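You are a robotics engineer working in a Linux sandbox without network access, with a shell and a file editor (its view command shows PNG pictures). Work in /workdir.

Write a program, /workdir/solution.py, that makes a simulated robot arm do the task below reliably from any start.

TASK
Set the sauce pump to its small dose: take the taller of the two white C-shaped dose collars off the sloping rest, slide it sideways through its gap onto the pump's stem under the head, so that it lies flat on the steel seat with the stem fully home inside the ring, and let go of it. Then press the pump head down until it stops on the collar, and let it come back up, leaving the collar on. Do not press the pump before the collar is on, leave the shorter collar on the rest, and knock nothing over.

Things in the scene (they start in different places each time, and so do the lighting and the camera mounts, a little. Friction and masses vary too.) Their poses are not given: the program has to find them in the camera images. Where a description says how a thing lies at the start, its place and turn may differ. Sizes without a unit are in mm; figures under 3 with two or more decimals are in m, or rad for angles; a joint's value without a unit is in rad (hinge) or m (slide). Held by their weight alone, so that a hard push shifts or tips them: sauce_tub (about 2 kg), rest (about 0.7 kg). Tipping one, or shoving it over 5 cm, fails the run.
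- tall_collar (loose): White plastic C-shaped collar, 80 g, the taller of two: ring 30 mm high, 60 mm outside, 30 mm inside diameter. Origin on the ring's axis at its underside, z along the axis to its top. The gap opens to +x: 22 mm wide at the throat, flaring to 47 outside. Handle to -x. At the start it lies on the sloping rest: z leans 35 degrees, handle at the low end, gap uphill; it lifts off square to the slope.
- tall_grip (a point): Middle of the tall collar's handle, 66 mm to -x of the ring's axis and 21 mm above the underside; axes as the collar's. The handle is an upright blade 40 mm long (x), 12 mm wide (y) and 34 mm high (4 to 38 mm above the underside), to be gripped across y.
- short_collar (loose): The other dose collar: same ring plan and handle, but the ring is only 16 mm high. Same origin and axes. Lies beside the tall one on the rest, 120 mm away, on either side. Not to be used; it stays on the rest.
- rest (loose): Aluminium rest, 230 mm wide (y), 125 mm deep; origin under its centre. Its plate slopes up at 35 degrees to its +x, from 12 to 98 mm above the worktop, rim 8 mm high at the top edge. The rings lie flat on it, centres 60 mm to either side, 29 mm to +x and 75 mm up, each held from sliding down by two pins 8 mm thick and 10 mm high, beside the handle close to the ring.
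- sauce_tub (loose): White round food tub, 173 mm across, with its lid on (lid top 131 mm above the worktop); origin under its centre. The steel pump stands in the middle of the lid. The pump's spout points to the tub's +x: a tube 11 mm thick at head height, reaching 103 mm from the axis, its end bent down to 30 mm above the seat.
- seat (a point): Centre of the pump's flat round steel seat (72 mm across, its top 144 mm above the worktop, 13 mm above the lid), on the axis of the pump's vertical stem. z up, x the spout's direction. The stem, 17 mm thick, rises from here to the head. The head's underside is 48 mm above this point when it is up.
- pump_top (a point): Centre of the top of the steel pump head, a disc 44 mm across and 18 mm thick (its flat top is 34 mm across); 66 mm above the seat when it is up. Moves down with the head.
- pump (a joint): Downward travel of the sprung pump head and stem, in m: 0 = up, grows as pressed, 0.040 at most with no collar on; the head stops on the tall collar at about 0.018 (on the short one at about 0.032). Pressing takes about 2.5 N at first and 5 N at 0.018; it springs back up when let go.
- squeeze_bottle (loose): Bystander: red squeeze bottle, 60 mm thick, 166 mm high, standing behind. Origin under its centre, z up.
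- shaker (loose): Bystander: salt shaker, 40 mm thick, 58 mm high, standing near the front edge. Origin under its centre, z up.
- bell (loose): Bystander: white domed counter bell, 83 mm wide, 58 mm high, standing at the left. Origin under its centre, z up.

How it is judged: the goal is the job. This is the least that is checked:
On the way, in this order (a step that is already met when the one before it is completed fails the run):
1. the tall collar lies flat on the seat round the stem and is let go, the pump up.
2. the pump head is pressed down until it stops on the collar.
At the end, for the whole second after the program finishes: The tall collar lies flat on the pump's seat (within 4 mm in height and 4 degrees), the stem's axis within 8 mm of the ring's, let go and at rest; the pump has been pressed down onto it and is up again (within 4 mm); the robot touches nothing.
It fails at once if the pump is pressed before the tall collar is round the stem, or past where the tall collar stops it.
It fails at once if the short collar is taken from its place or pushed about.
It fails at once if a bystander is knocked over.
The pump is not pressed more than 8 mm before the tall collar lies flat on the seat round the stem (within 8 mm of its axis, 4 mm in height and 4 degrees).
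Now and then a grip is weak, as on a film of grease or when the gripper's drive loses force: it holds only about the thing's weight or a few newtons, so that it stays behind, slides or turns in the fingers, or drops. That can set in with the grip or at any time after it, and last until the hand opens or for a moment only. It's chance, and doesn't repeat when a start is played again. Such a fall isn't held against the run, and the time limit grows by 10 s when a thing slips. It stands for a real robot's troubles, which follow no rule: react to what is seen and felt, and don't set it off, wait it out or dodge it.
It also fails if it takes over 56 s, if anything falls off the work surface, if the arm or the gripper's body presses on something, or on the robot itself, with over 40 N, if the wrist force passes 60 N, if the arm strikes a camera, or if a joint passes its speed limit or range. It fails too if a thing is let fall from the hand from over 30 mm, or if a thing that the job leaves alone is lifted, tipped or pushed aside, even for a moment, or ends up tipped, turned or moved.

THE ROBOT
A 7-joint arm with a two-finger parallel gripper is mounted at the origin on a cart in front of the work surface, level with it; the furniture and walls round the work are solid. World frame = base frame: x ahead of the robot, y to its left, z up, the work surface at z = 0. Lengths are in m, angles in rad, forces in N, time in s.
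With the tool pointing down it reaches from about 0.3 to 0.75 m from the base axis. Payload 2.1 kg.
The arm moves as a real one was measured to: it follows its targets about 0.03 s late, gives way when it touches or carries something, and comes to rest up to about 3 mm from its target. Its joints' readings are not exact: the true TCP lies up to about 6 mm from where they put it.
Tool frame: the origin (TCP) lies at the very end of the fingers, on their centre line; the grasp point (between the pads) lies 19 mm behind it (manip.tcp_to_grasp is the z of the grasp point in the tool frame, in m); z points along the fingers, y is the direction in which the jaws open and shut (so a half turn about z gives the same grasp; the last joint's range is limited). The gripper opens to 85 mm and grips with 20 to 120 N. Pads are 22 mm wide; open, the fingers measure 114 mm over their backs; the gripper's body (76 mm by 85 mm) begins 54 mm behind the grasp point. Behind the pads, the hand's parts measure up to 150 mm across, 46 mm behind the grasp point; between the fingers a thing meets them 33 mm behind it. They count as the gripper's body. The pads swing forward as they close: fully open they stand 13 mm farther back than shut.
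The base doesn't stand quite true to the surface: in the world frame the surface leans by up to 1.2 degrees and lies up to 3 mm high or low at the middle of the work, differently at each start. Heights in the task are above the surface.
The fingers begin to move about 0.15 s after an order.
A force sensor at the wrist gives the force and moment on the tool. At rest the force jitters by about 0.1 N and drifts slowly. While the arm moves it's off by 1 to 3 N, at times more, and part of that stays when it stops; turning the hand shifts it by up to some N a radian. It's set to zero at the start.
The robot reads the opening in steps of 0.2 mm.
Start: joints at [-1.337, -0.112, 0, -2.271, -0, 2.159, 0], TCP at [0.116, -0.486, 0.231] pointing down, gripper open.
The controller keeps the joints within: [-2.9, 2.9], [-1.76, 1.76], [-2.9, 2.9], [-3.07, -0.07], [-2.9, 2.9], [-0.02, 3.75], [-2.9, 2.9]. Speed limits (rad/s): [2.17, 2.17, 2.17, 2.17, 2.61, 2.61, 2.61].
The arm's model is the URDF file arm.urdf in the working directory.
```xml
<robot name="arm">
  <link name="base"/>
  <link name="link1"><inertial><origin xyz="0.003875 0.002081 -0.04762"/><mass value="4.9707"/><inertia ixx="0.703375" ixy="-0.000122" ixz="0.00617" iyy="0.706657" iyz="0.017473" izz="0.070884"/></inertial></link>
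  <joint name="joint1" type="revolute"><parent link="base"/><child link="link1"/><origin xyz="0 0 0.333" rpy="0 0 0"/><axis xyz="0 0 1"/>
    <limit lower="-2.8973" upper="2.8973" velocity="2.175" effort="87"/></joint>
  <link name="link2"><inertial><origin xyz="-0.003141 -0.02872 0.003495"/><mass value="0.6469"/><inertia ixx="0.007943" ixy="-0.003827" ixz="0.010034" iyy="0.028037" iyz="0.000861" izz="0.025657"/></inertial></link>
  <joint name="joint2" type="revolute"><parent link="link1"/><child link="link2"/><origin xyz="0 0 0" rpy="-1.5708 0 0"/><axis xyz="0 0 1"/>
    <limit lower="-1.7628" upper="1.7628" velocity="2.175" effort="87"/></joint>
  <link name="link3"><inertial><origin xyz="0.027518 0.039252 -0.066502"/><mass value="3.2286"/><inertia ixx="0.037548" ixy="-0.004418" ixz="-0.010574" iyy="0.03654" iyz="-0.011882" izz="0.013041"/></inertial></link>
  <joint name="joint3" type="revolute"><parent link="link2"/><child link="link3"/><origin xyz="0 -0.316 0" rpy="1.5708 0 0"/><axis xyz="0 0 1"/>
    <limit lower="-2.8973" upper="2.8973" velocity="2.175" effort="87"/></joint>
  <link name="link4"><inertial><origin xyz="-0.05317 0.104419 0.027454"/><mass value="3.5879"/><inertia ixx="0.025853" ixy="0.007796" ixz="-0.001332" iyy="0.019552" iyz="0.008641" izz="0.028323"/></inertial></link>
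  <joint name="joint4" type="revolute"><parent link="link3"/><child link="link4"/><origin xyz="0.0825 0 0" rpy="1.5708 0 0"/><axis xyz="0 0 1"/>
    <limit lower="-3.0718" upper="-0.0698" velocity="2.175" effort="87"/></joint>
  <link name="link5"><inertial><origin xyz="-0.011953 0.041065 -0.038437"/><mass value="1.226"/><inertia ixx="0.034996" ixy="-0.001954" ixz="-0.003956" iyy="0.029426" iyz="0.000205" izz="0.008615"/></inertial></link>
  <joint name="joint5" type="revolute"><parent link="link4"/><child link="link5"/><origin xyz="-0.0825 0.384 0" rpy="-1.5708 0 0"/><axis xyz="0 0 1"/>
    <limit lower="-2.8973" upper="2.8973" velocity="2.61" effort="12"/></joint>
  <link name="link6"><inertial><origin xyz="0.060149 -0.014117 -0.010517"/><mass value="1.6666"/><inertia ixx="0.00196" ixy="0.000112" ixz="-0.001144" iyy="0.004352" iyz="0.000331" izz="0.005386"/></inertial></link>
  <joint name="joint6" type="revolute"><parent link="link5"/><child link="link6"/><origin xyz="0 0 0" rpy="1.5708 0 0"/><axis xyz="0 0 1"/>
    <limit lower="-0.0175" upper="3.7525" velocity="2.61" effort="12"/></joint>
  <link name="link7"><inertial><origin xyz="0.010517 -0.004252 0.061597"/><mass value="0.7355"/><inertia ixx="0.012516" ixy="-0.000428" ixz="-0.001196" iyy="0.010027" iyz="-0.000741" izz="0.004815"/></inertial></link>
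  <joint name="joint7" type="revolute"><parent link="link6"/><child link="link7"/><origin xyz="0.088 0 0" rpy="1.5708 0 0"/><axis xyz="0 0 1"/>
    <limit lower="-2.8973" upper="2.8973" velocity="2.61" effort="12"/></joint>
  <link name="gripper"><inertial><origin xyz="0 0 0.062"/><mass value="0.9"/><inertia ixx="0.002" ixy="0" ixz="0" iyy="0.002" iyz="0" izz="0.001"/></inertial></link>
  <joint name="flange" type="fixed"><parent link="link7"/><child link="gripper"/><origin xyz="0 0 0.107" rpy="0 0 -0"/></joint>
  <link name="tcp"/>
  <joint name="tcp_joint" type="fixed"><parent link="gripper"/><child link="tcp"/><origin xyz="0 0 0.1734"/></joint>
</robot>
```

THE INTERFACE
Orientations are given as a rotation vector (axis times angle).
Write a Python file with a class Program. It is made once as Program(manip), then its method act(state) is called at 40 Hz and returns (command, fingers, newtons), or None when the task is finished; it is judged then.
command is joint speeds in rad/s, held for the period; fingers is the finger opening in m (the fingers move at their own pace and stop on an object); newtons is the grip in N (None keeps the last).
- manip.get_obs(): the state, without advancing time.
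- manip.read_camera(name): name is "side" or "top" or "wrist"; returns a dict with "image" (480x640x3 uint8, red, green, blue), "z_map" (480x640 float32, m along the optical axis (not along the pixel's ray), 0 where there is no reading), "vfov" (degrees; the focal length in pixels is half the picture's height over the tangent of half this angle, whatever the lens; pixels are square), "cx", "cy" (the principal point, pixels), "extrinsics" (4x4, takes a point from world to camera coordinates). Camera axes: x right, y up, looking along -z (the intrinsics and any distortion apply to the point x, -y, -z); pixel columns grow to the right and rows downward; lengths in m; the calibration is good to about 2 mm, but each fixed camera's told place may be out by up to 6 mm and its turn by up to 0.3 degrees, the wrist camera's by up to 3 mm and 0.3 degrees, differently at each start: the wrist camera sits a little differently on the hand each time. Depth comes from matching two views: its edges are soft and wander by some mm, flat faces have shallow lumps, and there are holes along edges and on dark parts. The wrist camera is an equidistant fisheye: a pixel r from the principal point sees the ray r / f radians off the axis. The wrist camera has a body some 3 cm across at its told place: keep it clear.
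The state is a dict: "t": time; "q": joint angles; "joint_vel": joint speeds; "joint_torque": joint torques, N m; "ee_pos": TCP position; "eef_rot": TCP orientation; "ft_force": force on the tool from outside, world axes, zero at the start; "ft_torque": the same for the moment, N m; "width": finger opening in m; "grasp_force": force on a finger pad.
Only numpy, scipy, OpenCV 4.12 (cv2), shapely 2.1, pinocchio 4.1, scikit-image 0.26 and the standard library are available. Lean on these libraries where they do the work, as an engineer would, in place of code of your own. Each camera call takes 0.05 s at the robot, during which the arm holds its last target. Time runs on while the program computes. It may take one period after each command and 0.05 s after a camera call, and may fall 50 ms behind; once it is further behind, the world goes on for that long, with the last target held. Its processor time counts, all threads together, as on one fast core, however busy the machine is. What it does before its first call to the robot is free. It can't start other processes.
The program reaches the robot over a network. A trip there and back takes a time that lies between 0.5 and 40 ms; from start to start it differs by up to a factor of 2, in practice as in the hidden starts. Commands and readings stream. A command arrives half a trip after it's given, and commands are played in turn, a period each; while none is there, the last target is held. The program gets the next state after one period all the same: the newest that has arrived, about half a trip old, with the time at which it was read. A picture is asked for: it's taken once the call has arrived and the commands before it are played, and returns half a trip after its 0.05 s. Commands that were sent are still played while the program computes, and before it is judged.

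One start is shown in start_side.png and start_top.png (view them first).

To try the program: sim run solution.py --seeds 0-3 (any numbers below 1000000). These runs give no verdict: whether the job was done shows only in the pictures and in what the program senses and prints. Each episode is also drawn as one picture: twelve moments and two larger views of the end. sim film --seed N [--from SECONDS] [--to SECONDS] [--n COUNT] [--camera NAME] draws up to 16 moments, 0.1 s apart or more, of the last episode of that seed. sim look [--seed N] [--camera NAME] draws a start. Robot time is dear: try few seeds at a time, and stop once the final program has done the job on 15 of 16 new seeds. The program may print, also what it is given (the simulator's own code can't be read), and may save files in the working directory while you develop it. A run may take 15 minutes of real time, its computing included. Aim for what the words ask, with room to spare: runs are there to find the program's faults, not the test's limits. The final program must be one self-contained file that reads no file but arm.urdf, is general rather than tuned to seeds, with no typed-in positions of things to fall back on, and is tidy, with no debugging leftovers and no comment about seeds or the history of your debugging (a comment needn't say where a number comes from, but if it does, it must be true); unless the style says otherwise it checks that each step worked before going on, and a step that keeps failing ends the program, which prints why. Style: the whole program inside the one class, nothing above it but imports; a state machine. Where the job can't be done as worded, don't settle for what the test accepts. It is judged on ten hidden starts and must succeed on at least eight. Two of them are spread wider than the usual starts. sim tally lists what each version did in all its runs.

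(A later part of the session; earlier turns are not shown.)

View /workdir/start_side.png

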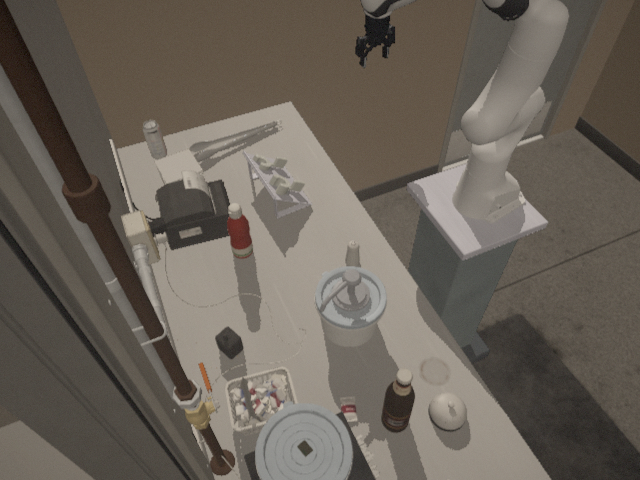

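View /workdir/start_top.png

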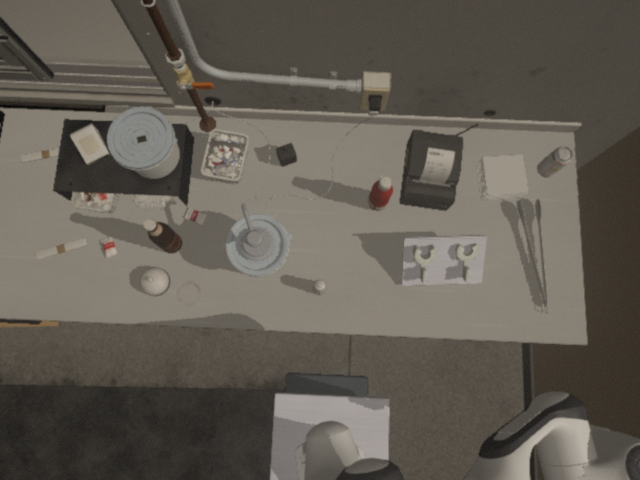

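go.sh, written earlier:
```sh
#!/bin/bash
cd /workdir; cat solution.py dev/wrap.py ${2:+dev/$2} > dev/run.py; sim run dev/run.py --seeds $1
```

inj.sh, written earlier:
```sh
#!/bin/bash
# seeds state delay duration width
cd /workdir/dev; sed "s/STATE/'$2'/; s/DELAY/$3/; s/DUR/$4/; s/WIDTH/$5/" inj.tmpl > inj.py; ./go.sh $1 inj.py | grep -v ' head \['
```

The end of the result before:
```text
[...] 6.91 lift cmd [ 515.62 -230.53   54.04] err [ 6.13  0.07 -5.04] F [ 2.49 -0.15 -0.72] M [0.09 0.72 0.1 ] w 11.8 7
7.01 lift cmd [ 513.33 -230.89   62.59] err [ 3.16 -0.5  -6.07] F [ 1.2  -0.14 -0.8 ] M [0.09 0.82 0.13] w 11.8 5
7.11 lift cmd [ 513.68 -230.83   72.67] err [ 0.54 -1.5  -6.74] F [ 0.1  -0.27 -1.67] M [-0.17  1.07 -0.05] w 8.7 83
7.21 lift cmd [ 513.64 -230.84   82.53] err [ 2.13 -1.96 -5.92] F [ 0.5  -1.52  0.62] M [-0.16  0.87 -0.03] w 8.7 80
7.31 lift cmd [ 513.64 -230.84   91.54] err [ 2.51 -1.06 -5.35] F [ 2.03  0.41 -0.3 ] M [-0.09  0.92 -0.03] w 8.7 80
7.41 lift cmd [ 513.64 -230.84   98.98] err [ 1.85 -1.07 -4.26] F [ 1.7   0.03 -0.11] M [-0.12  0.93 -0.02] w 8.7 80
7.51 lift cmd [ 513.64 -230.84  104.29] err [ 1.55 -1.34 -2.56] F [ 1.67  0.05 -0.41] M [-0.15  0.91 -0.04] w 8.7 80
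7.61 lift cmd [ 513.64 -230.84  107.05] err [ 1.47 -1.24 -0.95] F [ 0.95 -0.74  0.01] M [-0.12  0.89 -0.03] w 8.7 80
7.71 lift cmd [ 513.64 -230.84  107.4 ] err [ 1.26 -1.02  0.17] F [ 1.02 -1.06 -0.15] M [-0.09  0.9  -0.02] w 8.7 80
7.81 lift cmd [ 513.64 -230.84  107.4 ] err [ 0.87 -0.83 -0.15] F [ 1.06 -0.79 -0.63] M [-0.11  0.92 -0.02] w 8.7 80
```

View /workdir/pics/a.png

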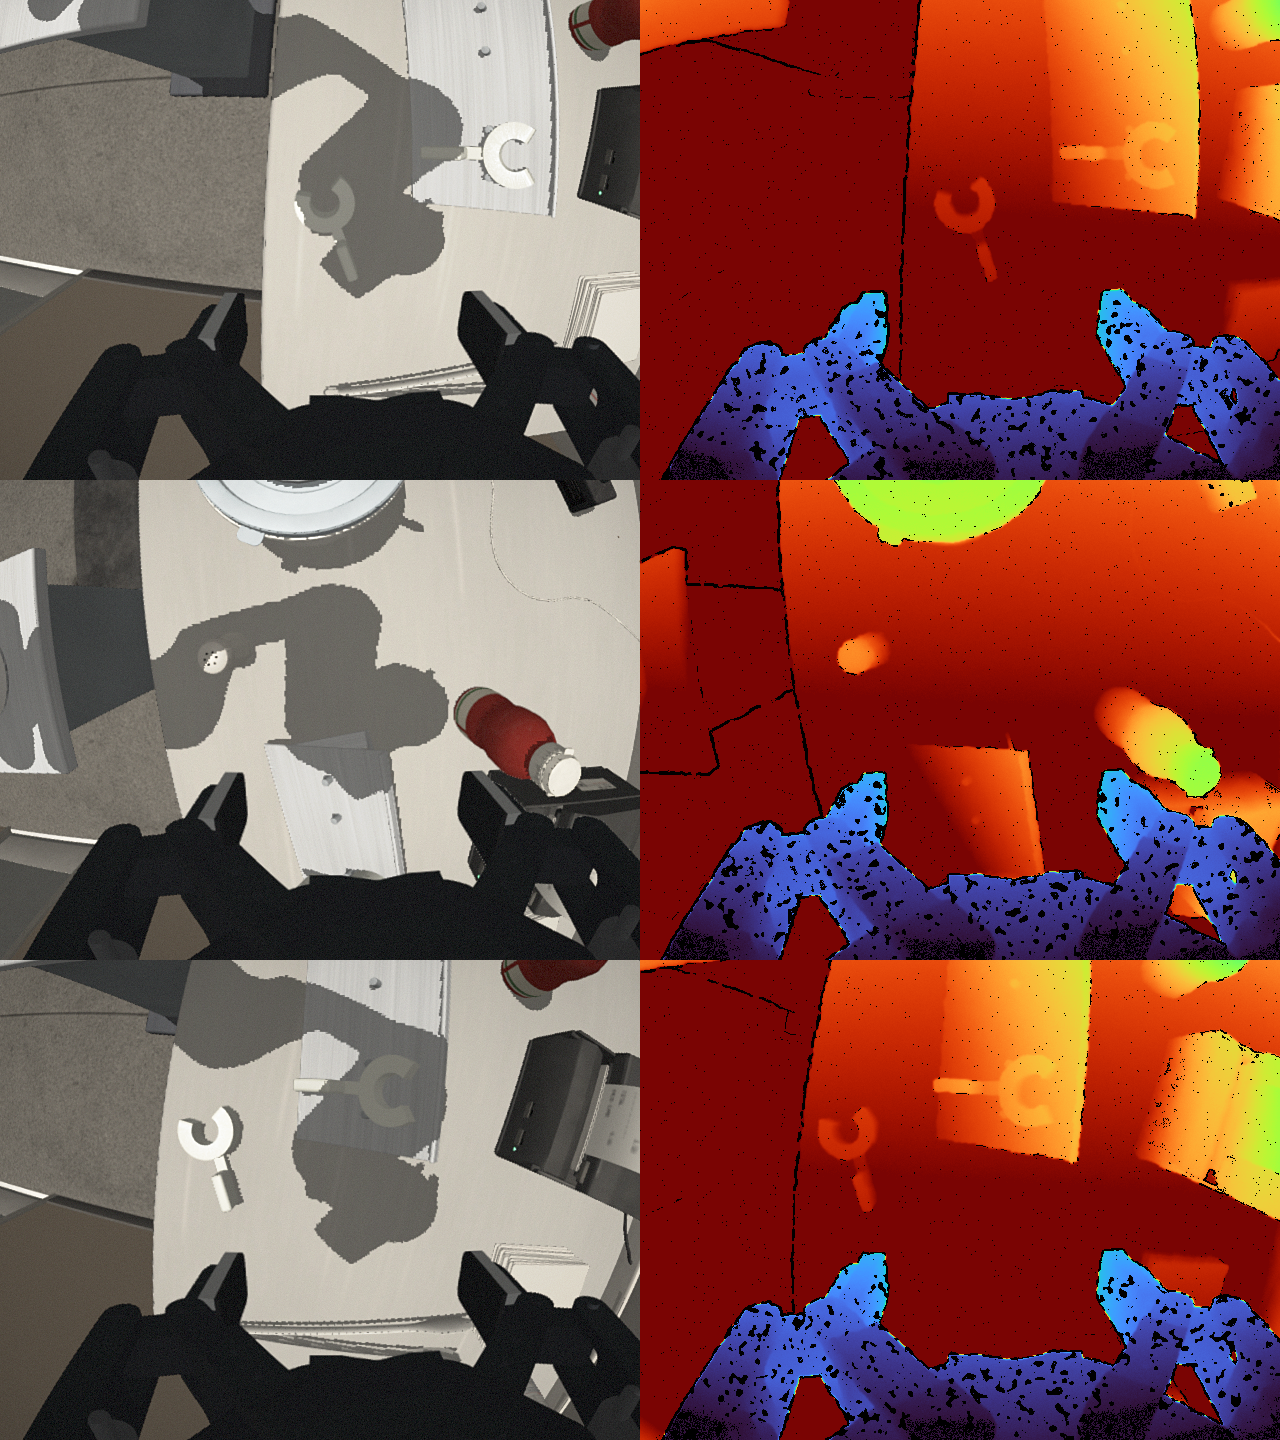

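```bash
cd /workdir/dev; cat > t5.py <<'E'
from t3 import *
import inspect,textwrap,solution
src=textwrap.dedent(inspect.getsource(Program.find_stray)).replace("    sizes =","    self.dbg=(level,labels,new)\n    sizes =").replace("        ground =","        print('cluster',len(cluster),cluster.mean(0),np.ptp(cluster,axis=0))\n        ground =")
ns=dict(vars(solution));exec(src,ns);Program.find_stray=ns['find_stray']
p.calibrate_wrist_camera(L(1));p.locate_pump(L(2));p.locate_collars(L(3));ims=[]
for i in map(int,sys.argv[2:]):
    t=time.time();print(p.find_stray(L(i)),time.time()-t);lv,lb,new=p.dbg
    im=np.dstack([(p.heights*600+p.worktop*40).clip(0,255).astype('u1')]*3);im[p.cells(lv[new])]=(0,0,255);ims.append(im[::-1,::-1])
cv2.imwrite('pics/a.png',cv2.resize(np.vstack(ims),None,fx=3,fy=3,interpolation=0))
E
python3 t5.py 58154 6 8 10
```

View /workdir/pics/a.png

```text
True [0.53 0.16 0.14]
  2.6 s  head [-12.4  -3.5   8.8  20.2] 0.91
  3.8 s  fit 0.84 0.00
cluster 16452 [ 0.47 -0.39  0.01] [0.54 0.56 0.11]
 13.8 s  fit 0.35 0.30
None 1.0571279525756836
cluster 18676 [ 0.53 -0.38  0.01] [0.57 0.55 0.13]
 17.0 s  fit 0.98 0.00
cluster 865 [ 0.84 -0.08  0.01] [0.12 0.15 0.01]
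 17.0 s  fit 0.31 0.24
None 1.7755403518676758
cluster 10348 [0.48 0.31 0.01] [0.53 0.73 0.11]
 21.3 s  fit 0.73 0.16
None 0.7379534244537354
```

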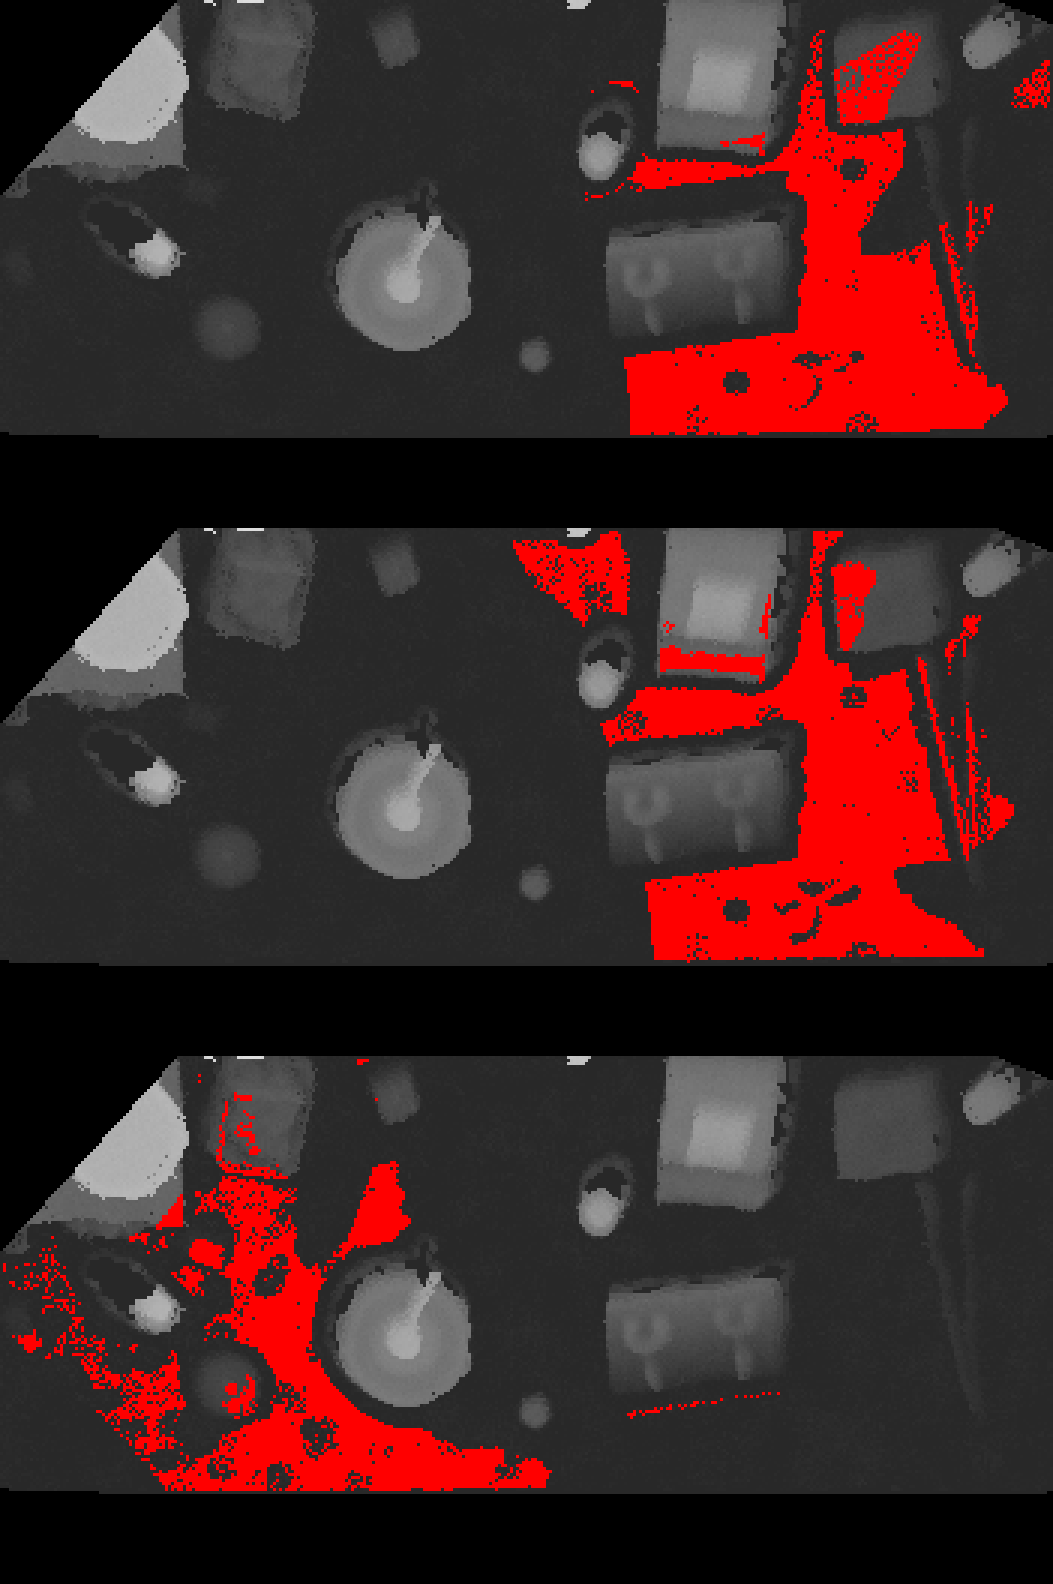

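```bash
cd /workdir; PYTHONPATH=dev python3 - <<'E'
from ed import Ed
e=Ed('solution.py')
e.rep('''        view = yield from self.steady_look()
        if not self.locate_pump(view):
            self.report("pump not recognised")
            return "view_pump"
''','''        view = yield from self.steady_look()
        error = self.worktop_error(view)
        self.table, self.plate, self.collar = (self.raised(pose, error) for pose in (self.table, self.plate, self.collar))
        if not self.locate_pump(view):
            self.report("pump not recognised")
            return "view_pump"
''')
e.rep("    def cells(self",'''    def worktop_error(self, view):
        """How much higher than mapped the wrist camera sees the bare worktop."""
        points = self.into(self.table, view["points"])
        heights = points[(self.bare[self.cells(points)] > 0) & (abs(points[:, 2]) < 0.025), 2]
        return np.median(heights) if len(heights) > 500 else 0.0

    def cells(self''')
e.rep('''        level, sloped = self.into(self.table, points), self.into(self.plate, points)
''','''        level = self.into(self.raised(self.table, self.worktop_error(view)), points)
        sloped = self.into(self.plate, points)
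''')
e.rep('''level[:, 2] > self.skyline[self.cells(level)])''','''on_top)''')
e.rep("        new = np.select([radius","        on_top = level[:, 2] > self.skyline[self.cells(level)] + 0.006\n        new = np.select([radius")
e.rep('''            if len(cluster) < 100:
                break
''','''            if len(cluster) < 80 or np.ptp(cluster, axis=0).max() > 0.16:
                continue
''')
e.rep("0.008 < self.obs","0.005 < self.obs")
e.rep("and tips[2] > 0:","and 0 < tips[2] < 0.031:")
e.rep('''        gap = self.into(self.table, self.apply''','''        worktop = self.raised(self.table, self.worktop_error(view))
        gap = self.into(worktop, self.apply''')
e.rep("height, flat = self.into(self.table,","height, flat = self.into(worktop,")
e.save()
e=Ed('dev/t5.py');e.rep("p.locate_pump(L(2));","err=p.worktop_error(L(2));print(err);p.table=p.raised(p.table,err);p.plate=p.raised(p.plate,err);p.locate_pump(L(2));");e.save()
e=Ed('dev/inv.py')
e.rep("s.fingers=.01197; yield from s.wait(1.2); s.fingers=0; yield from s.wait(.4)","s.fingers=.01196; yield from s.wait(.7); s.fingers=0; yield from s.wait(.4)")
e.rep("np.radians(62)","np.radians(80)")
e.rep("T=s.raised(T,.03)","T=s.raised(T,.035)")
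e.save()
E
cd dev; python3 t5.py 58154 6 8 10; sed "s/MODE='inv'$/MODE='side'/" inv.py > side.py; ./go.sh 19-20 inv.py | grep -v -e 'head \[' -e view_; ./go.sh 18 side.py | grep -v -e 'head \[' -e view_
```

```text
True [0.53 0.16 0.14]
0.00985225863064469
  2.6 s  head [-12.5  -3.6  -1.   20.2] 0.91
  3.8 s  fit 0.84 0.00
cluster 485 [ 0.4  -0.37  0.03] [0.07 0.1  0.03]
 13.8 s  fit 0.81 0.00
[[-0.42 -0.91 -0.01  0.39]
 [ 0.91 -0.42 -0.01 -0.35]
 [-0.   -0.01  1.    0.  ]
 [ 0.    0.    0.    1.  ]] 0.6339514255523682
cluster 517 [ 0.4  -0.37  0.03] [0.07 0.1  0.03]
 17.0 s  fit 0.82 0.00
[[-0.44 -0.9  -0.01  0.39]
 [ 0.9  -0.44 -0.   -0.36]
 [-0.   -0.01  1.    0.  ]
 [ 0.    0.    0.    1.  ]] 0.6463396549224854
None 0.0356593132019043
seed 19: ran (55.22 s, 2.29 s of it while the program computed)
  peaks (forces smoothed over 0.04 s; joint_speed as a share of its limit): {'wrist_N': 14.1, 'joint_speed': 0.78}
  printed:
      0.0 s  -> survey  w 85.4 gf 0
      3.7 s  fit 0.86 0.00
      3.7 s  -> grasp  w 85.0 gf 0
      4.4 s  fit 0.87 0.00
      6.4 s  -> lift  w 10.7 gf 80
      7.7 s  fit 0.86 0.00
      7.7 s  held: lean 9.9 tip [-70.5  -1.1   8.1]
      7.7 s  -> carry  w 10.7 gf 80
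     10.0 s  fit 0.07 0.67
     10.0 s  fit 0.75 0.00
     10.0 s  held: lean -66.9 tip [-54.6  -0.9  24.4]
     13.4 s  STAGED
     13.4 s  -> search  w 45.0 gf 0
     15.1 s  fit 0.88 0.00
     15.1 s  found the collar at [ 0.415 -0.19   0.027], up [-0.13 -0.   -0.99]
     15.1 s  -> grasp  w 85.0 gf 0
     17.1 s  fit 0.94 0.00
     19.0 s  -> lift  w 11.0 gf 78
     20.4 s  fit 0.86 0.00
     20.4 s  held: lean -134.9 tip [-52.7  -1.   28.2]
     20.4 s  the collar sits badly in the fingers
     20.4 s  -> set_down  w 11.0 gf 78
     22.3 s  fit 0.88 0.00
     22.3 s  held: lean -134.9 tip [-52.7   0.7  28.4]
     27.0 s  -> search  w 45.0 gf 0
     28.3 s  fit 0.59 0.00
     28.3 s  found the collar at [ 0.42  -0.319  0.013], up [-1.   -0.02  0.01]
     28.3 s  -> tip_flat  w 85.0 gf 0
     34.4 s  -> search  w 0.0 gf 0
     35.4 s  fit 0.80 0.00
     35.4 s  found the collar at [ 0.421 -0.353 -0.006], up [ 0.02 -0.01  1.  ]
     35.4 s  -> grasp  w 85.0 gf 0
     36.8 s  fit 0.88 0.00
     38.8 s  -> lift  w 10.7 gf 80
     40.1 s  fit 0.88 0.00
     40.1 s  held: lean 10.0 tip [-71.9   0.9   8.4]
     40.1 s  -> carry  w 10.7 gf 80
     41.6 s  fit 0.86 0.00
     41.6 s  held: lean 10.0 tip [-71.8  -0.9   8.4]
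     41.6 s  -> align  w 10.7 gf 80
     42.9 s  fit 0.86 0.00
     42.9 s  held: lean 9.9 tip [-71.8   1.4   8.3]
     42.9 s  at the gap: offset [-30.   -1.5   5.8] mm, tilt 0.1 deg
     43.3 s  fit 0.85 0.00
     43.3 s  held: lean 10.0 tip [-71.8  -0.9   8.3]
     43.3 s  at the gap: offset [-29.3  -0.5   6.5] mm, tilt 0.1 deg
     43.3 s  -> insert  w 10.7 gf 80
     46.5 s  -> inspect  w 45.0 gf 0
     47.1 s  fit 0.48 0.00
     47.1 s  on the seat: offset [2.7 1.5 0.2] mm, tilt 0.7 deg
     47.1 s  -> press  w 85.0 gf 0
     51.8 s  pressed 19.2 mm, to a stop
     53.1 s  -> inspect  w 0.0 gf 0
     53.8 s  fit 0.47 0.00
     53.8 s  on the seat: offset [2.7 0.1 0.2] mm, tilt 0.2 deg
     53.8 s  done
     53.8 s  -> None  w 77.9 gf 0
    data/r69403.pkl
seed 20: stopped at 56.00 s: out of time (56.0 s, 2.57 s of it while the program computed)
  peaks (forces smoothed over 0.04 s; joint_speed as a share of its limit): {'wrist_N': 13.93, 'joint_speed': 0.78}
  printed:
      0.0 s  -> survey  w 85.4 gf 0
      4.0 s  fit 0.85 0.00
      4.0 s  -> grasp  w 85.0 gf 0
      4.6 s  fit 0.87 0.00
      6.6 s  -> lift  w 10.7 gf 80
      7.9 s  fit 0.88 0.00
      7.9 s  held: lean 10.0 tip [-71.2   1.1   8.4]
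      7.9 s  -> carry  w 10.7 gf 80
     10.1 s  fit 0.14 0.49
     10.1 s  fit 0.88 0.00
     10.1 s  held: lean -29.7 tip [-59.2  -1.1  12.2]
     14.8 s  STAGED
     14.8 s  -> search  w 45.0 gf 0
     17.7 s  fit 0.90 0.00
     17.7 s  found the collar at [0.473 0.266 0.029], up [-0.11  0.01 -0.99]
     17.7 s  -> grasp  w 85.0 gf 0
     19.8 s  fit 0.94 0.00
     21.8 s  -> lift  w 10.9 gf 78
     23.1 s  fit 0.86 0.00
     23.1 s  held: lean -135.0 tip [-53.   -1.1  28.4]
     23.1 s  the collar sits badly in the fingers
     23.1 s  -> set_down  w 10.9 gf 79
     25.6 s  fit 0.86 0.00
     25.6 s  held: lean -135.2 tip [-53.1  -1.   28.4]
     30.3 s  -> search  w 45.0 gf 0
     31.6 s  fit 0.68 0.01
     31.6 s  found the collar at [0.568 0.277 0.017], up [-1.   -0.01 -0.02]
     31.6 s  -> tip_flat  w 85.0 gf 0
     37.7 s  -> search  w 0.0 gf 0
     38.7 s  fit 0.80 0.00
     38.7 s  found the collar at [ 0.589  0.269 -0.001], up [-0.02  0.01  1.  ]
     38.7 s  -> grasp  w 85.0 gf 0
     40.1 s  fit 0.87 0.00
     42.1 s  -> lift  w 10.7 gf 81
     43.4 s  fit 0.87 0.00
     43.4 s  held: lean 10.1 tip [-72.1   1.7   8.4]
     43.4 s  -> carry  w 10.7 gf 81
     45.1 s  fit 0.86 0.00
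     45.1 s  held: lean 10.1 tip [-71.9   1.4   8.4]
     45.1 s  -> align  w 10.7 gf 80
     46.4 s  fit 0.87 0.00
     46.4 s  held: lean 10.1 tip [-71.9   1.5   8.5]
     46.4 s  at the gap: offset [-30.6  -1.    6.4] mm, tilt 0.2 deg
     46.4 s  -> insert  w 10.7 gf 80
     49.5 s  -> inspect  w 45.0 gf 0
     50.2 s  fit 0.47 0.00
     50.2 s  on the seat: offset [2.7 1.3 0.2] mm, tilt 0.7 deg
     50.2 s  -> press  w 85.0 gf 0
     54.9 s  pressed 19.3 mm, to a stop
seed 19 drawn, picture: /workdir/pics/film_34_19.png
seed 20 drawn, picture: /workdir/pics/film_34_20.png
2 run
seed 18: ran (61.68 s, 3.23 s of it while the program computed)
  peaks (forces smoothed over 0.04 s; joint_speed as a share of its limit): {'wrist_N': 13.71, 'joint_speed': 0.76}
  printed:
      0.0 s  -> survey  w 85.4 gf 0
      3.9 s  fit 0.85 0.00
      3.9 s  -> grasp  w 85.0 gf 0
      4.7 s  fit 0.86 0.00
      6.6 s  -> lift  w 10.5 gf 80
      8.0 s  fit 0.88 0.00
      8.0 s  held: lean 10.0 tip [-70.7   1.1   8.4]
      8.0 s  -> carry  w 10.5 gf 80
     12.6 s  STAGED
     12.6 s  -> search  w 45.0 gf 0
     15.7 s  fit 0.72 0.00
     15.7 s  found the collar at [0.364 0.211 0.032], up [ 0.28  0.96 -0.03]
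     15.7 s  -> tip_flat  w 85.0 gf 0
     20.5 s  -> search  w 0.0 gf 0
     21.7 s  fit 0.68 0.00
     21.7 s  found the collar at [0.417 0.235 0.032], up [ 0.29  0.96 -0.02]
     21.7 s  -> tip_flat  w 85.0 gf 0
     26.2 s  -> search  w -0.0 gf 0
     27.4 s  fit 0.48 0.05
     27.4 s  found the collar at [ 0.38   0.285 -0.01 ], up [-0.81 -0.58  0.12]
     27.4 s  -> tip_flat  w 85.0 gf 0
     31.9 s  -> search  w 0.0 gf 0
     33.0 s  fit 0.64 0.00
     33.0 s  found the collar at [0.413 0.35  0.033], up [0.29 0.96 0.02]
     33.0 s  -> tip_flat  w 85.0 gf 0
     37.2 s  -> search  w 0.0 gf 0
     38.2 s  fit 0.80 0.00
     38.2 s  found the collar at [0.395 0.382 0.003], up [ 0.02 -0.    1.  ]
     38.2 s  -> grasp  w 85.0 gf 0
     39.9 s  fit 0.87 0.00
     41.9 s  -> lift  w 10.5 gf 80
     43.2 s  fit 0.86 0.00
     43.2 s  held: lean 6.0 tip [-69.4   0.8   9.1]
     43.2 s  -> carry  w 10.5 gf 83
     47.5 s  fit 0.86 0.00
     47.5 s  held: lean 5.9 tip [-69.4   0.9   9. ]
     47.5 s  -> align  w 10.5 gf 83
     48.7 s  fit 0.86 0.00
     48.7 s  held: lean 5.9 tip [-69.4   1.2   9. ]
     48.7 s  at the gap: offset [-44.5  16.1   6.4] mm, tilt 0.1 deg
     49.6 s  fit 0.85 0.00
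     49.6 s  held: lean 5.8 tip [-69.4   1.1   9. ]
     49.6 s  at the gap: offset [-29.3   1.    6.4] mm, tilt 0.3 deg
     49.6 s  -> insert  w 10.5 gf 83
     52.8 s  -> inspect  w 45.0 gf 0
     53.4 s  fit 0.48 0.00
     53.4 s  on the seat: offset [ 3.  -0.5  0.2] mm, tilt 0.4 deg
     53.4 s  -> press  w 85.0 gf 0
     58.2 s  pressed 21.2 mm, to a stop
     59.5 s  -> inspect  w 0.0 gf 0
     60.2 s  fit 0.49 0.00
     60.2 s  on the seat: offset [ 2.  -1.2  0.2] mm, tilt 0.3 deg
     60.2 s  done
     60.2 s  -> None  w 77.9 gf 0
    data/r28962.pkl
seed 18 drawn, picture: /workdir/pics/film_35_18.png
1 run
```

```bash
cd /workdir; PYTHONPATH=dev python3 - <<'E'
from ed import Ed
e=Ed('solution.py')
e.between("        start, sunk = self.fk(self.target), 0.0","        yield from self.wait(0.15)\n        yield from self.let_go()",'''        if self.nose_down() < np.radians(82):
            yield from self.draw(-ahead, self.DRAG, baseline + 8, height - flat - 0.002,
                                 lambda drawn: height - np.sqrt(max(length ** 2 - (behind + drawn) ** 2, flat ** 2)))
''')
e.between("    def state_tip_flat","    # ------------------------------------------------------------------ task geometry",'''    def state_tip_flat(self):
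        """Roll a collar that stands on edge over onto its underside, a fingertip on its top."""
        rise = self.skin @ self.collar[2, :3]
        crest = self.skin[rise > rise.max() - 0.002]
        top = self.apply(self.collar, np.array([*crest[:, :2].mean(axis=0), crest[:, 2].min() + 0.001]))
        height = np.ptp(rise)
        over = -np.array([*self.collar[:2, 2], 0]) / np.hypot(*self.collar[:2, 2])
        hands = [self.pose(top, np.arctan2(over[1], over[0]) + turn, 0, np.pi) for turn in (0, np.pi)]
        hands.sort(key=lambda hand: -hand[:3, 0] @ self.tool()[:3, 0])
        self.fingers = self.SHUT
        chosen = yield from self.travel(*[[self.raised(hand, 0.04), self.shifted(hand, 0.6 * height * over)] for hand in hands])
        yield from self.move([self.raised(hands[chosen], 0.008)], 0.08, limit=6)
        yield from self.settle(self.raised(hands[chosen], 0.008))
        baseline = self.force[2]
        yield from self.push_down(0.014, 0.02, 2)
        yield from self.draw(over, 0.6 * height, baseline + 3, height,
                             lambda drawn: height - np.sqrt(height ** 2 - drawn ** 2))
        return "search"

''')
e.rep("    def corrected(self",'''    def draw(self, direction, distance, force, depth, sag):
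        """Move sideways, sinking by up to sag(way gone) while the upward force is below `force`.

        Ends after the distance, or on having sunk by `depth`."""
        start, sunk = self.fk(self.target), 0.0
        for drawn in np.arange(0, distance, 0.05 * self.DT):
            sunk += np.clip(0.012 * (force - self.force[2]), -0.03, 0.09) * self.DT
            sunk = min(sunk, max(sag(drawn), 0) + 0.003)
            yield self.step_to(self.shifted(start, drawn * direction - (0, 0, sunk)))
            if sunk > depth:
                break

    def corrected(self''')
e.save()
E
cd dev; ./go.sh 18 side.py | grep -v -e 'head \[' -e view_ -e fit.0.8;./go.sh 21 side.py | grep -v -e 'head \[' -e view_ -e fit.0.8;  ./go.sh 20 inv.py | grep -v -e 'head \[' -e view_ -e fit.0.8
```

```text
seed 18: ran (43.91 s, 2.4 s of it while the program computed)
  peaks (forces smoothed over 0.04 s; joint_speed as a share of its limit): {'wrist_N': 14.08, 'joint_speed': 0.76}
  printed:
      0.0 s  -> survey  w 85.4 gf 0
      4.1 s  -> grasp  w 85.0 gf 0
      6.8 s  -> lift  w 10.5 gf 80
      8.1 s  held: lean 9.9 tip [-70.6   0.9   8.3]
      8.1 s  -> carry  w 10.5 gf 80
     12.8 s  STAGED
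     12.8 s  -> search  w 45.0 gf 0
     15.8 s  fit 0.75 0.00
     15.8 s  found the collar at [0.365 0.216 0.031], up [ 0.28  0.96 -0.02]
     15.8 s  -> tip_flat  w 85.0 gf 0
     20.0 s  -> search  w -0.0 gf 0
     21.1 s  found the collar at [0.411 0.214 0.002], up [0.   0.01 1.  ]
     21.1 s  -> grasp  w 85.0 gf 0
     25.2 s  -> lift  w 10.5 gf 80
     26.5 s  held: lean 10.0 tip [-71.3   1.2   8.6]
     26.5 s  -> carry  w 10.5 gf 80
     29.9 s  held: lean 9.9 tip [-71.2   1.    8.6]
     29.9 s  -> align  w 10.5 gf 80
     31.1 s  held: lean 9.8 tip [-71.2   1.4   8.6]
     31.1 s  at the gap: offset [-30.5  -1.6   6.2] mm, tilt 0.2 deg
     31.6 s  held: lean 9.9 tip [-71.2   0.9   8.6]
     31.6 s  at the gap: offset [-30.2  -0.5   6. ] mm, tilt 0.2 deg
     31.6 s  -> insert  w 10.5 gf 80
     34.7 s  -> inspect  w 45.0 gf 0
     35.4 s  fit 0.45 0.00
     35.4 s  on the seat: offset [3.1 1.5 0.2] mm, tilt 0.3 deg
     35.4 s  -> press  w 85.0 gf 0
     40.2 s  pressed 21.2 mm, to a stop
     41.5 s  -> inspect  w 0.0 gf 0
     42.2 s  fit 0.48 0.00
     42.2 s  on the seat: offset [2.9 1.6 0.2] mm, tilt 0.5 deg
     42.2 s  done
     42.2 s  -> None  w 77.9 gf 0
    data/r98243.pkl
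seed 18 drawn, picture: /workdir/pics/film_36_18.png
1 run
seed 21: ran (39.95 s, 1.3 s of it while the program computed)
  peaks (forces smoothed over 0.04 s; joint_speed as a share of its limit): {'wrist_N': 13.75, 'joint_speed': 0.77}
  printed:
      0.0 s  -> survey  w 85.4 gf 0
      4.8 s  -> grasp  w 85.0 gf 0
      7.4 s  -> lift  w 10.7 gf 79
      8.8 s  held: lean 9.8 tip [-70.8   1.5   8. ]
      8.8 s  -> carry  w 10.7 gf 79
     12.8 s  STAGED
     12.8 s  -> search  w 45.0 gf 0
     14.3 s  fit 0.73 0.00
     14.3 s  found the collar at [0.495 0.144 0.032], up [0.26 0.97 0.01]
     14.3 s  -> tip_flat  w 85.0 gf 0
     18.2 s  -> search  w 0.0 gf 0
     19.3 s  fit 0.78 0.00
     19.3 s  found the collar at [0.487 0.18  0.001], up [-0.02 -0.    1.  ]
     19.3 s  -> grasp  w 85.0 gf 0
     23.4 s  -> lift  w 10.7 gf 80
     24.7 s  held: lean 9.9 tip [-70.6   1.1   8.5]
     24.7 s  -> carry  w 10.7 gf 80
     26.4 s  held: lean 10.0 tip [-70.6   1.5   8.5]
     26.4 s  -> align  w 10.7 gf 80
     27.6 s  held: lean 10.0 tip [-70.6   1.1   8.5]
     27.6 s  at the gap: offset [-30.2  -1.8   6.2] mm, tilt 0.2 deg
     28.1 s  held: lean 9.9 tip [-70.6   1.5   8.4]
     28.1 s  at the gap: offset [-30.   -0.4   5.9] mm, tilt 0.1 deg
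     28.1 s  -> insert  w 10.7 gf 80
     31.2 s  -> inspect  w 45.0 gf 0
     31.9 s  fit 0.47 0.00
     31.9 s  on the seat: offset [2.8 1.  0.1] mm, tilt 0.4 deg
     31.9 s  -> press  w 85.0 gf 0
     36.6 s  pressed 19.4 mm, to a stop
     37.9 s  -> inspect  w 0.0 gf 0
     38.6 s  fit 0.47 0.00
     38.6 s  on the seat: offset [ 2.9  0.9 -0. ] mm, tilt 0.4 deg
     38.6 s  done
     38.6 s  -> None  w 81.2 gf 0
    data/r20423.pkl
seed 21 drawn, picture: /workdir/pics/film_37_21.png
1 run
seed 20: ran (54.33 s, 2.41 s of it while the program computed)
  peaks (forces smoothed over 0.04 s; joint_speed as a share of its limit): {'wrist_N': 14.01, 'joint_speed': 0.85}
  printed:
      0.0 s  -> survey  w 85.4 gf 0
      3.8 s  -> grasp  w 85.0 gf 0
      6.4 s  -> lift  w 10.7 gf 80
      7.7 s  held: lean 10.0 tip [-71.1  -0.4   8.4]
      7.7 s  -> carry  w 10.7 gf 80
      9.9 s  fit 0.11 0.53
      9.9 s  held: lean -30.4 tip [-59.   -0.9  12.6]
     14.1 s  STAGED
     14.1 s  -> search  w 45.0 gf 0
     16.1 s  found the collar at [0.45  0.294 0.028], up [-0.1   0.01 -0.99]
     16.1 s  -> grasp  w 85.0 gf 0
     18.1 s  fit 0.94 0.00
     20.1 s  -> lift  w 10.9 gf 79
     21.4 s  held: lean -135.0 tip [-52.9  -1.   28.2]
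     21.4 s  the collar sits badly in the fingers
     21.4 s  -> set_down  w 10.9 gf 79
     23.2 s  held: lean -134.8 tip [-52.9  -1.1  28.2]
     25.5 s  -> search  w 45.0 gf 0
     26.7 s  fit 0.64 0.00
     26.7 s  found the collar at [0.459 0.301 0.015], up [-1.    0.02 -0.02]
     26.7 s  -> tip_flat  w 85.0 gf 0
     31.3 s  -> search  w 0.0 gf 0
     32.3 s  found the collar at [ 0.467  0.297 -0.003], up [-0.01  0.01  1.  ]
     32.3 s  -> grasp  w 85.0 gf 0
     37.9 s  -> lift  w 10.7 gf 80
     39.2 s  held: lean 9.9 tip [-72.1   1.4   8.2]
     39.2 s  -> carry  w 10.7 gf 80
     40.7 s  held: lean 9.9 tip [-71.9   1.2   7.8]
     40.7 s  -> align  w 10.7 gf 81
     41.9 s  held: lean 9.9 tip [-71.9   1.3   8.2]
     41.9 s  at the gap: offset [-30.5  -1.3   6. ] mm, tilt 0.4 deg
     42.4 s  held: lean 9.9 tip [-71.9   1.3   8.2]
     42.4 s  at the gap: offset [-29.7  -0.6   6.1] mm, tilt 0.2 deg
     42.4 s  -> insert  w 10.7 gf 81
     45.6 s  -> inspect  w 45.0 gf 0
     46.2 s  fit 0.45 0.01
     46.2 s  on the seat: offset [ 2.8  1.  -0. ] mm, tilt 0.2 deg
     46.2 s  -> press  w 85.0 gf 0
     50.9 s  pressed 19.3 mm, to a stop
     52.2 s  -> inspect  w 0.0 gf 0
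     52.9 s  fit 0.48 0.00
     52.9 s  on the seat: offset [ 2.1  1.5 -0.1] mm, tilt 0.2 deg
     52.9 s  done
     52.9 s  -> None  w 77.9 gf 0
    data/r73769.pkl
seed 20 drawn, picture: /workdir/pics/film_38_20.png
1 run
```

```bash
cd /workdir; PYTHONPATH=dev python3 - <<'E'
from ed import Ed
import re
e=Ed('solution.py')
e.between("    def leans(self)","    def nose_down",'''    def leans(self):
        """Leans of the hand to try for the collar as it lies; those that clear other things first."""
        if self.collar[2, 2] < 0:
            leans = np.radians([-135, -150, -170])
        else:
            leans = np.minimum([self.LEAN, *np.radians([0, -12, -25, -40])], np.radians(25) - self.nose_down())
        return sorted(leans, key=lambda lean: self.crowding(self.grasp_pose(self.collar, lean)))

''')
e.between("    def hand_clearance","    def arc(",'''    def body_clearance(self, tool):
        """The least height of gripper body, camera and flange above what was mapped."""
        return self.height_over_map(self.apply(tool, self.across(self.BODY)))

    def hand_clearance(self, tool):
        return min(self.body_clearance(tool), self.height_over_map(self.apply(tool, self.across(self.FINGERS))))

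    def crowding(self, tool):
        """Zero if the gripper's body has room at this pose, else how much it lacks."""
        return max(0.005 - self.body_clearance(tool), 0)

    def clearance(self, q):
        """The least clearance of hand, wrist and held collar, also if that should swing down."""
        tool = self.fk(q)
        points = [self.data.oMi[6].translation + self.across(self.WRIST)]
        if self.held is not None:
            points.append(self.apply(tool @ self.held, self.skin[::25]))
            points.append(self.pivot(tool) + self.across(self.SWING))
        return min(self.hand_clearance(tool), self.height_over_map(np.vstack(points)))

''')
e.rep('''    CELL = 0.004 ''','''    # Outlines for clearance, mirrored across y: two in the tool frame, two along the world's axes.
    FINGERS = ((0, 0.03, 0), (0, 0.055, -0.02))
    BODY = ((0, 0.075, -0.06), (0.04, 0.04, -0.07), (-0.04, 0.04, -0.07),
            (-0.08, 0.025, -0.125), (0.05, 0.05, -0.18), (-0.05, 0.05, -0.18))
    WRIST = ((0, 0.05, -0.07), (0.07, 0.05, -0.035), (-0.07, 0.05, -0.035))
    SWING = ((0.015, 0.015, -0.09), (-0.015, 0.015, -0.09))

    CELL = 0.004 ''')
e.rep('''    @staticmethod
    def thin(''','''    @staticmethod
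    def across(outline):
        return np.vstack([np.multiply(outline, (1, side, 1)) for side in (-1, 0, 1)])

    @staticmethod
    def thin(''')
e.rep("    def intrusion(",'''    def pivot(self, tool):
        """The grasp point, about which a loosely held collar swings."""
        return tool[:3, 3] + self.manip.tcp_to_grasp * tool[:3, 2]

    def intrusion(''')
e.rep("(hang @ np.linalg.inv(self.held) @ (0, 0, self.manip.tcp_to_grasp, 1))[2]","self.pivot(hang @ np.linalg.inv(self.held))[2]")
e.rep("self.pose(self.into(self.held, np.array([0, 0, self.manip.tcp_to_grasp])))","self.pose(self.pivot(np.linalg.inv(self.held)))")
e.between("        pivot = self.tool() @ (0","        if self.nose_down()",'''        pivot = self.pivot(self.tool())
        ahead = np.cross(self.collar[:3, 1], (0, 0, 1))
        lever = self.apply(self.collar, np.array([self.TIP, 0, 0])) - pivot
        length, behind = np.linalg.norm(lever), max(lever @ ahead, 0)
        height, flat = self.into(worktop, pivot)[2], self.into(self.collar, pivot)[2]
''')
e.rep("return [clear, self.raised(clear, 0.05)]","return [clear, self.raised(clear, 0.08)]")
e.rep("self.lift_from(self.fk(self.target)), 0.1,","self.lift_from(self.fk(self.target)), 0.12,")
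e.between("        hands = [self.pose(top","        self.fingers = self.SHUT",'''        yaws = np.arctan2(over[1], over[0]) + np.radians([0, 90, 180, 270])
        hands = sorted((self.pose(top, yaw, 0, np.pi) for yaw in yaws),
                       key=lambda hand: (self.crowding(hand), -hand[:3, 0] @ self.tool()[:3, 0]))
''')
e.rep('''        chosen = yield from self.travel(*[[self.raised(hand, 0.04), self.shifted(hand, 0.6 * height * over)] for hand in hands])
''','''        chosen = yield from self.travel(*[[self.raised(hand, 0.04), self.shifted(hand, 0.6 * height * over)]
                                          for hand in hands])
''')
e.rep('''        chosen = yield from self.travel(*[[self.raised(grasp, 0.07), grasp, *self.lift_from(grasp)] for grasp in grasps])
''','''        chosen = yield from self.travel(*[[self.raised(grasp, 0.07), grasp, *self.lift_from(grasp)]
                                          for grasp in grasps])
''')
e.rep("TRIES = 5 ","TRIES = 6 ")
e.rep("reach = 0.045 if first","reach = 0.055 if first")
e.between("        rings = []\n","        (low, short_side",'''        standing = points[abs(points[:, 2] - 0.024) < 0.012]
        rings = []
        for side in (-0.06, 0.06):
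            centroid = np.array([0, side])
            for _ in range(3):
                ring = standing[np.linalg.norm(standing[:, :2] - centroid, axis=1) < 0.04]
                if len(ring) < 100:
                    return False
                centroid = ring[:, :2].mean(axis=0)
            rings.append((np.median(ring[:, 2]), side, centroid))
''')
e.s=''.join(l for l in e.s.splitlines(True) if not re.search(r'''self.report\(f["'](fit|head|held:) ''',l))
e.rep("def head_distance(self, points, radius=0.021):","def head_distance(self, points, radius=0.022):")
e.rep('''        self.pressed = False
''','''        self.table = None           # the worktop's frame
        self.seat = None            # the seat's centre in that frame
        self.spout = None           # the spout's heading
        self.heading = None         # along which the collar slides on
        self.plate = None           # the rest's slope, midway between the rings
        self.collar = None          # the tall collar, as last known
        self.short = None           # the short collar
        self.skim = self.SKIM
        self.pressed = False
''')
e.rep("        self.spout = None\n        self.plate =","        self.plate =")
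e.save()
e=Ed('dev/wrap.py')
e.rep("    def act(",'''    def measure_hold(s,v):
        r=super().measure_hold(v)
        if r:s.report(f"held: lean {np.degrees(s.lean()):.1f} tip {np.round(np.linalg.inv(s.held)[:3, 3] * 1e3, 1)}")
        return r
    def act(''')
e.save()
E
awk 'length>120{print FILENAME": "FNR": "length}' solution.py; cd dev; python3 t2.py | grep -e FAIL -e 'z 0.[345]' | cut -c1-200;  ./inj.sh 22 insert 0.4 0.3 0.03 | grep -v view_; ./inj.sh 23-24 carry 0.9 0.4 0.03 | grep -v view_
```

```text
solution.py: 131: 122
solution.py: 563: 123
solution.py: 635: 124
solution.py: 656: 123
solution.py: 836: 123
[ 0.52 -0.16 -0.46] [-1.87 -0.85  1.96 -2.45  1.73  2.69  2.32] m 0.30 [0.59 0.25 0.14] [-1.64 -0.75  1.7  -2.55  1.44  2.67  2.51] [ 0.38  0.08 -0.12 -2.15 -0.13  2.1   2.46] z 0.32 tilt 37
[ 0.51 -0.29 -0.64] [-0.7   0.43  0.25 -2.12  2.37  3.37  0.87] m 0.12 [0.55 0.26 0.14] [-1.02  0.31  0.56 -2.12  2.52  3.52  0.66] [ 0.39 -0.01 -0.1  -2.27 -0.14  2.13  2.46] z 0.31 tilt 59
seed 22: ran (34.62 s, 1.18 s of it while the program computed)
  peaks (forces smoothed over 0.04 s; joint_speed as a share of its limit): {'wrist_N': 14.14, 'joint_speed': 0.74}
  printed:
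      0.0 s  -> survey  w 85.4 gf 0
      4.4 s  -> grasp  w 85.0 gf 0
      7.1 s  -> lift  w 10.9 gf 79
      8.6 s  held: lean 6.6 tip [-70.    1.5   8.9]
      8.6 s  -> carry  w 10.7 gf 82
      9.9 s  held: lean 6.6 tip [-69.8   1.2   8.5]
      9.9 s  -> align  w 10.7 gf 82
     11.1 s  held: lean 6.7 tip [-70.    1.3   9.1]
     11.1 s  at the gap: offset [-29.8  -1.5   5.5] mm, tilt 0.2 deg
     11.5 s  held: lean 6.7 tip [-70.    1.4   9. ]
     11.5 s  at the gap: offset [-29.9  -0.7   5.8] mm, tilt 0.1 deg
     11.5 s  -> insert  w 10.7 gf 82
     12.5 s  the collar caught on the way in
     12.5 s  -> back_off  w 18.1 gf 9
     14.7 s  the collar has left the hand
     14.7 s  -> search  w 0.0 gf 0
     15.7 s  found the collar at [0.456 0.233 0.137], up [0.32 0.05 0.95]
     15.7 s  -> grasp  w 85.0 gf 0
     19.2 s  -> back_off  w 10.9 gf 79
     20.9 s  held: lean 9.8 tip [-70.6  -1.    8.3]
     20.9 s  -> carry  w 10.9 gf 79
     21.6 s  held: lean 9.8 tip [-70.6  -1.    8.2]
     21.6 s  -> align  w 10.9 gf 79
     22.9 s  held: lean 9.7 tip [-70.6  -1.3   8.2]
     22.9 s  at the gap: offset [-29.4  -1.1   6.2] mm, tilt 0.2 deg
     22.9 s  -> insert  w 10.9 gf 79
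     26.0 s  -> inspect  w 45.0 gf 0
     26.7 s  on the seat: offset [ 2.2 -0.5 -0. ] mm, tilt 0.0 deg
     26.7 s  -> press  w 85.0 gf 0
     31.3 s  pressed 17.8 mm, to a stop
     32.5 s  -> inspect  w 0.0 gf 0
     33.2 s  on the seat: offset [ 1.4 -1.1 -0.1] mm, tilt 0.4 deg
     33.2 s  done
     33.2 s  -> None  w 77.9 gf 0
    data/r23682.pkl
seed 22 drawn, picture: /workdir/pics/film_39_22.png
1 run
seed 23: stopped at 76.00 s: out of time (76.0 s, 2.93 s of it while the program computed)
  peaks (forces smoothed over 0.04 s; joint_speed as a share of its limit): {'wrist_N': 5.69, 'joint_speed': 0.77}
  printed:
      0.0 s  -> survey  w 85.4 gf 0
      7.5 s  -> grasp  w 85.0 gf 0
     10.3 s  -> lift  w 10.5 gf 80
     11.9 s  held: lean 9.8 tip [-70.6   1.3   8.4]
     11.9 s  -> carry  w 10.5 gf 80
     16.2 s  the collar has left the hand
     16.2 s  -> search  w 0.0 gf 0
     17.4 s  found the collar at [ 0.404 -0.128  0.038], up [-0.11 -0.   -0.99]
     17.4 s  -> grasp  w 85.0 gf 0
     23.4 s  -> lift  w 10.7 gf 80
     25.0 s  held: lean -169.8 tip [-62.   -1.7  33.7]
     25.0 s  the collar sits badly in the fingers
     25.0 s  -> set_down  w 10.7 gf 80
     26.4 s  held: lean -169.9 tip [-61.7  -1.4  33.7]
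     28.9 s  -> search  w 45.0 gf 0
     30.1 s  found the collar at [ 0.406 -0.089  0.037], up [-0.12 -0.01 -0.99]
     30.1 s  -> grasp  w 85.0 gf 0
     33.4 s  -> lift  w 10.7 gf 80
     34.9 s  held: lean -166.5 tip [-61.6  -1.5  32.3]
     34.9 s  the collar sits badly in the fingers
     34.9 s  -> set_down  w 10.5 gf 82
     36.3 s  held: lean -166.5 tip [-60.9  -1.1  32.2]
     38.7 s  -> search  w 45.0 gf 0
     39.9 s  found the collar at [ 0.405 -0.067  0.036], up [-0.11 -0.   -0.99]
     39.9 s  -> grasp  w 85.0 gf 0
     43.4 s  -> lift  w 10.7 gf 80
     44.9 s  held: lean -161.9 tip [-60.1   0.9  32. ]
     44.9 s  the collar sits badly in the fingers
     44.9 s  -> set_down  w 10.5 gf 82
     46.4 s  held: lean -161.9 tip [-60.1   0.6  32. ]
     48.7 s  -> search  w 45.0 gf 0
     50.0 s  found the collar at [ 0.404 -0.043  0.036], up [-0.12 -0.   -0.99]
     50.0 s  -> grasp  w 85.0 gf 0
     53.9 s  -> lift  w 10.9 gf 79
     55.5 s  held: lean -134.9 tip [-52.9  -0.9  28.3]
     55.5 s  the collar sits badly in the fingers
     55.5 s  -> set_down  w 10.9 gf 79
     57.4 s  held: lean -134.9 tip [-52.9  -1.   28.4]
     59.7 s  -> search  w 45.0 gf 0
     61.0 s  found the collar at [ 0.418 -0.079  0.023], up [-1.   -0.01 -0.02]
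     61.0 s  -> tip_flat  w 85.0 gf 0
     65.0 s  -> search  w 0.0 gf 0
     66.1 s  found the collar at [ 0.429 -0.107  0.005], up [-0.01  0.    1.  ]
     66.1 s  -> grasp  w 85.0 gf 0
     71.5 s  -> lift  w 10.5 gf 80
     73.0 s  held: lean 9.9 tip [-72.2   1.2   8.3]
     73.0 s  -> carry  w 10.5 gf 80
     74.4 s  held: lean 9.8 tip [-72.1   1.6   8.3]
     74.4 s  -> align  w 10.5 gf 80
     75.6 s  held: lean 9.8 tip [-72.1  -1.2   8.2]
     75.6 s  at the gap: offset [-30.3  -1.7   5.7] mm, tilt 0.4 deg
seed 24: ran (32.03 s, 1.24 s of it while the program computed)
  peaks (forces smoothed over 0.04 s; joint_speed as a share of its limit): {'wrist_N': 14.16, 'joint_speed': 0.76}
  printed:
      0.0 s  -> survey  w 85.4 gf 0
      5.4 s  -> grasp  w 85.0 gf 0
      8.3 s  -> lift  w 10.9 gf 78
      9.8 s  held: lean -4.0 tip [-64.3  -1.    8.9]
      9.8 s  -> carry  w 10.7 gf 82
     12.1 s  the collar has left the hand
     12.1 s  -> search  w 0.0 gf 0
     13.2 s  found the collar at [ 0.557  0.021 -0.002], up [0.02 0.01 1.  ]
     13.2 s  -> grasp  w 85.0 gf 0
     16.6 s  -> lift  w 10.9 gf 79
     18.1 s  held: lean 9.8 tip [-70.7   1.1   8.1]
     18.1 s  -> carry  w 10.9 gf 79
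     19.1 s  held: lean 9.8 tip [-70.8   1.1   8.1]
     19.1 s  -> align  w 10.9 gf 79
     20.3 s  held: lean 9.7 tip [-70.6   1.2   7.9]
     20.3 s  at the gap: offset [-30.2  -0.8   6.7] mm, tilt 0.2 deg
     20.3 s  -> insert  w 10.9 gf 79
     23.5 s  -> inspect  w 45.0 gf 0
     24.1 s  on the seat: offset [ 2.  -0.8 -0.1] mm, tilt 0.2 deg
     24.1 s  -> press  w 85.0 gf 0
     28.7 s  pressed 17.9 mm, to a stop
     29.9 s  -> inspect  w 0.0 gf 0
     30.6 s  on the seat: offset [ 1.4 -0.8 -0. ] mm, tilt 0.2 deg
     30.6 s  done
     30.6 s  -> None  w 74.5 gf 0
    data/r74131.pkl
seed 23 drawn, picture: /workdir/pics/film_41_23.png
seed 24 drawn, picture: /workdir/pics/film_41_24.png
2 run
```

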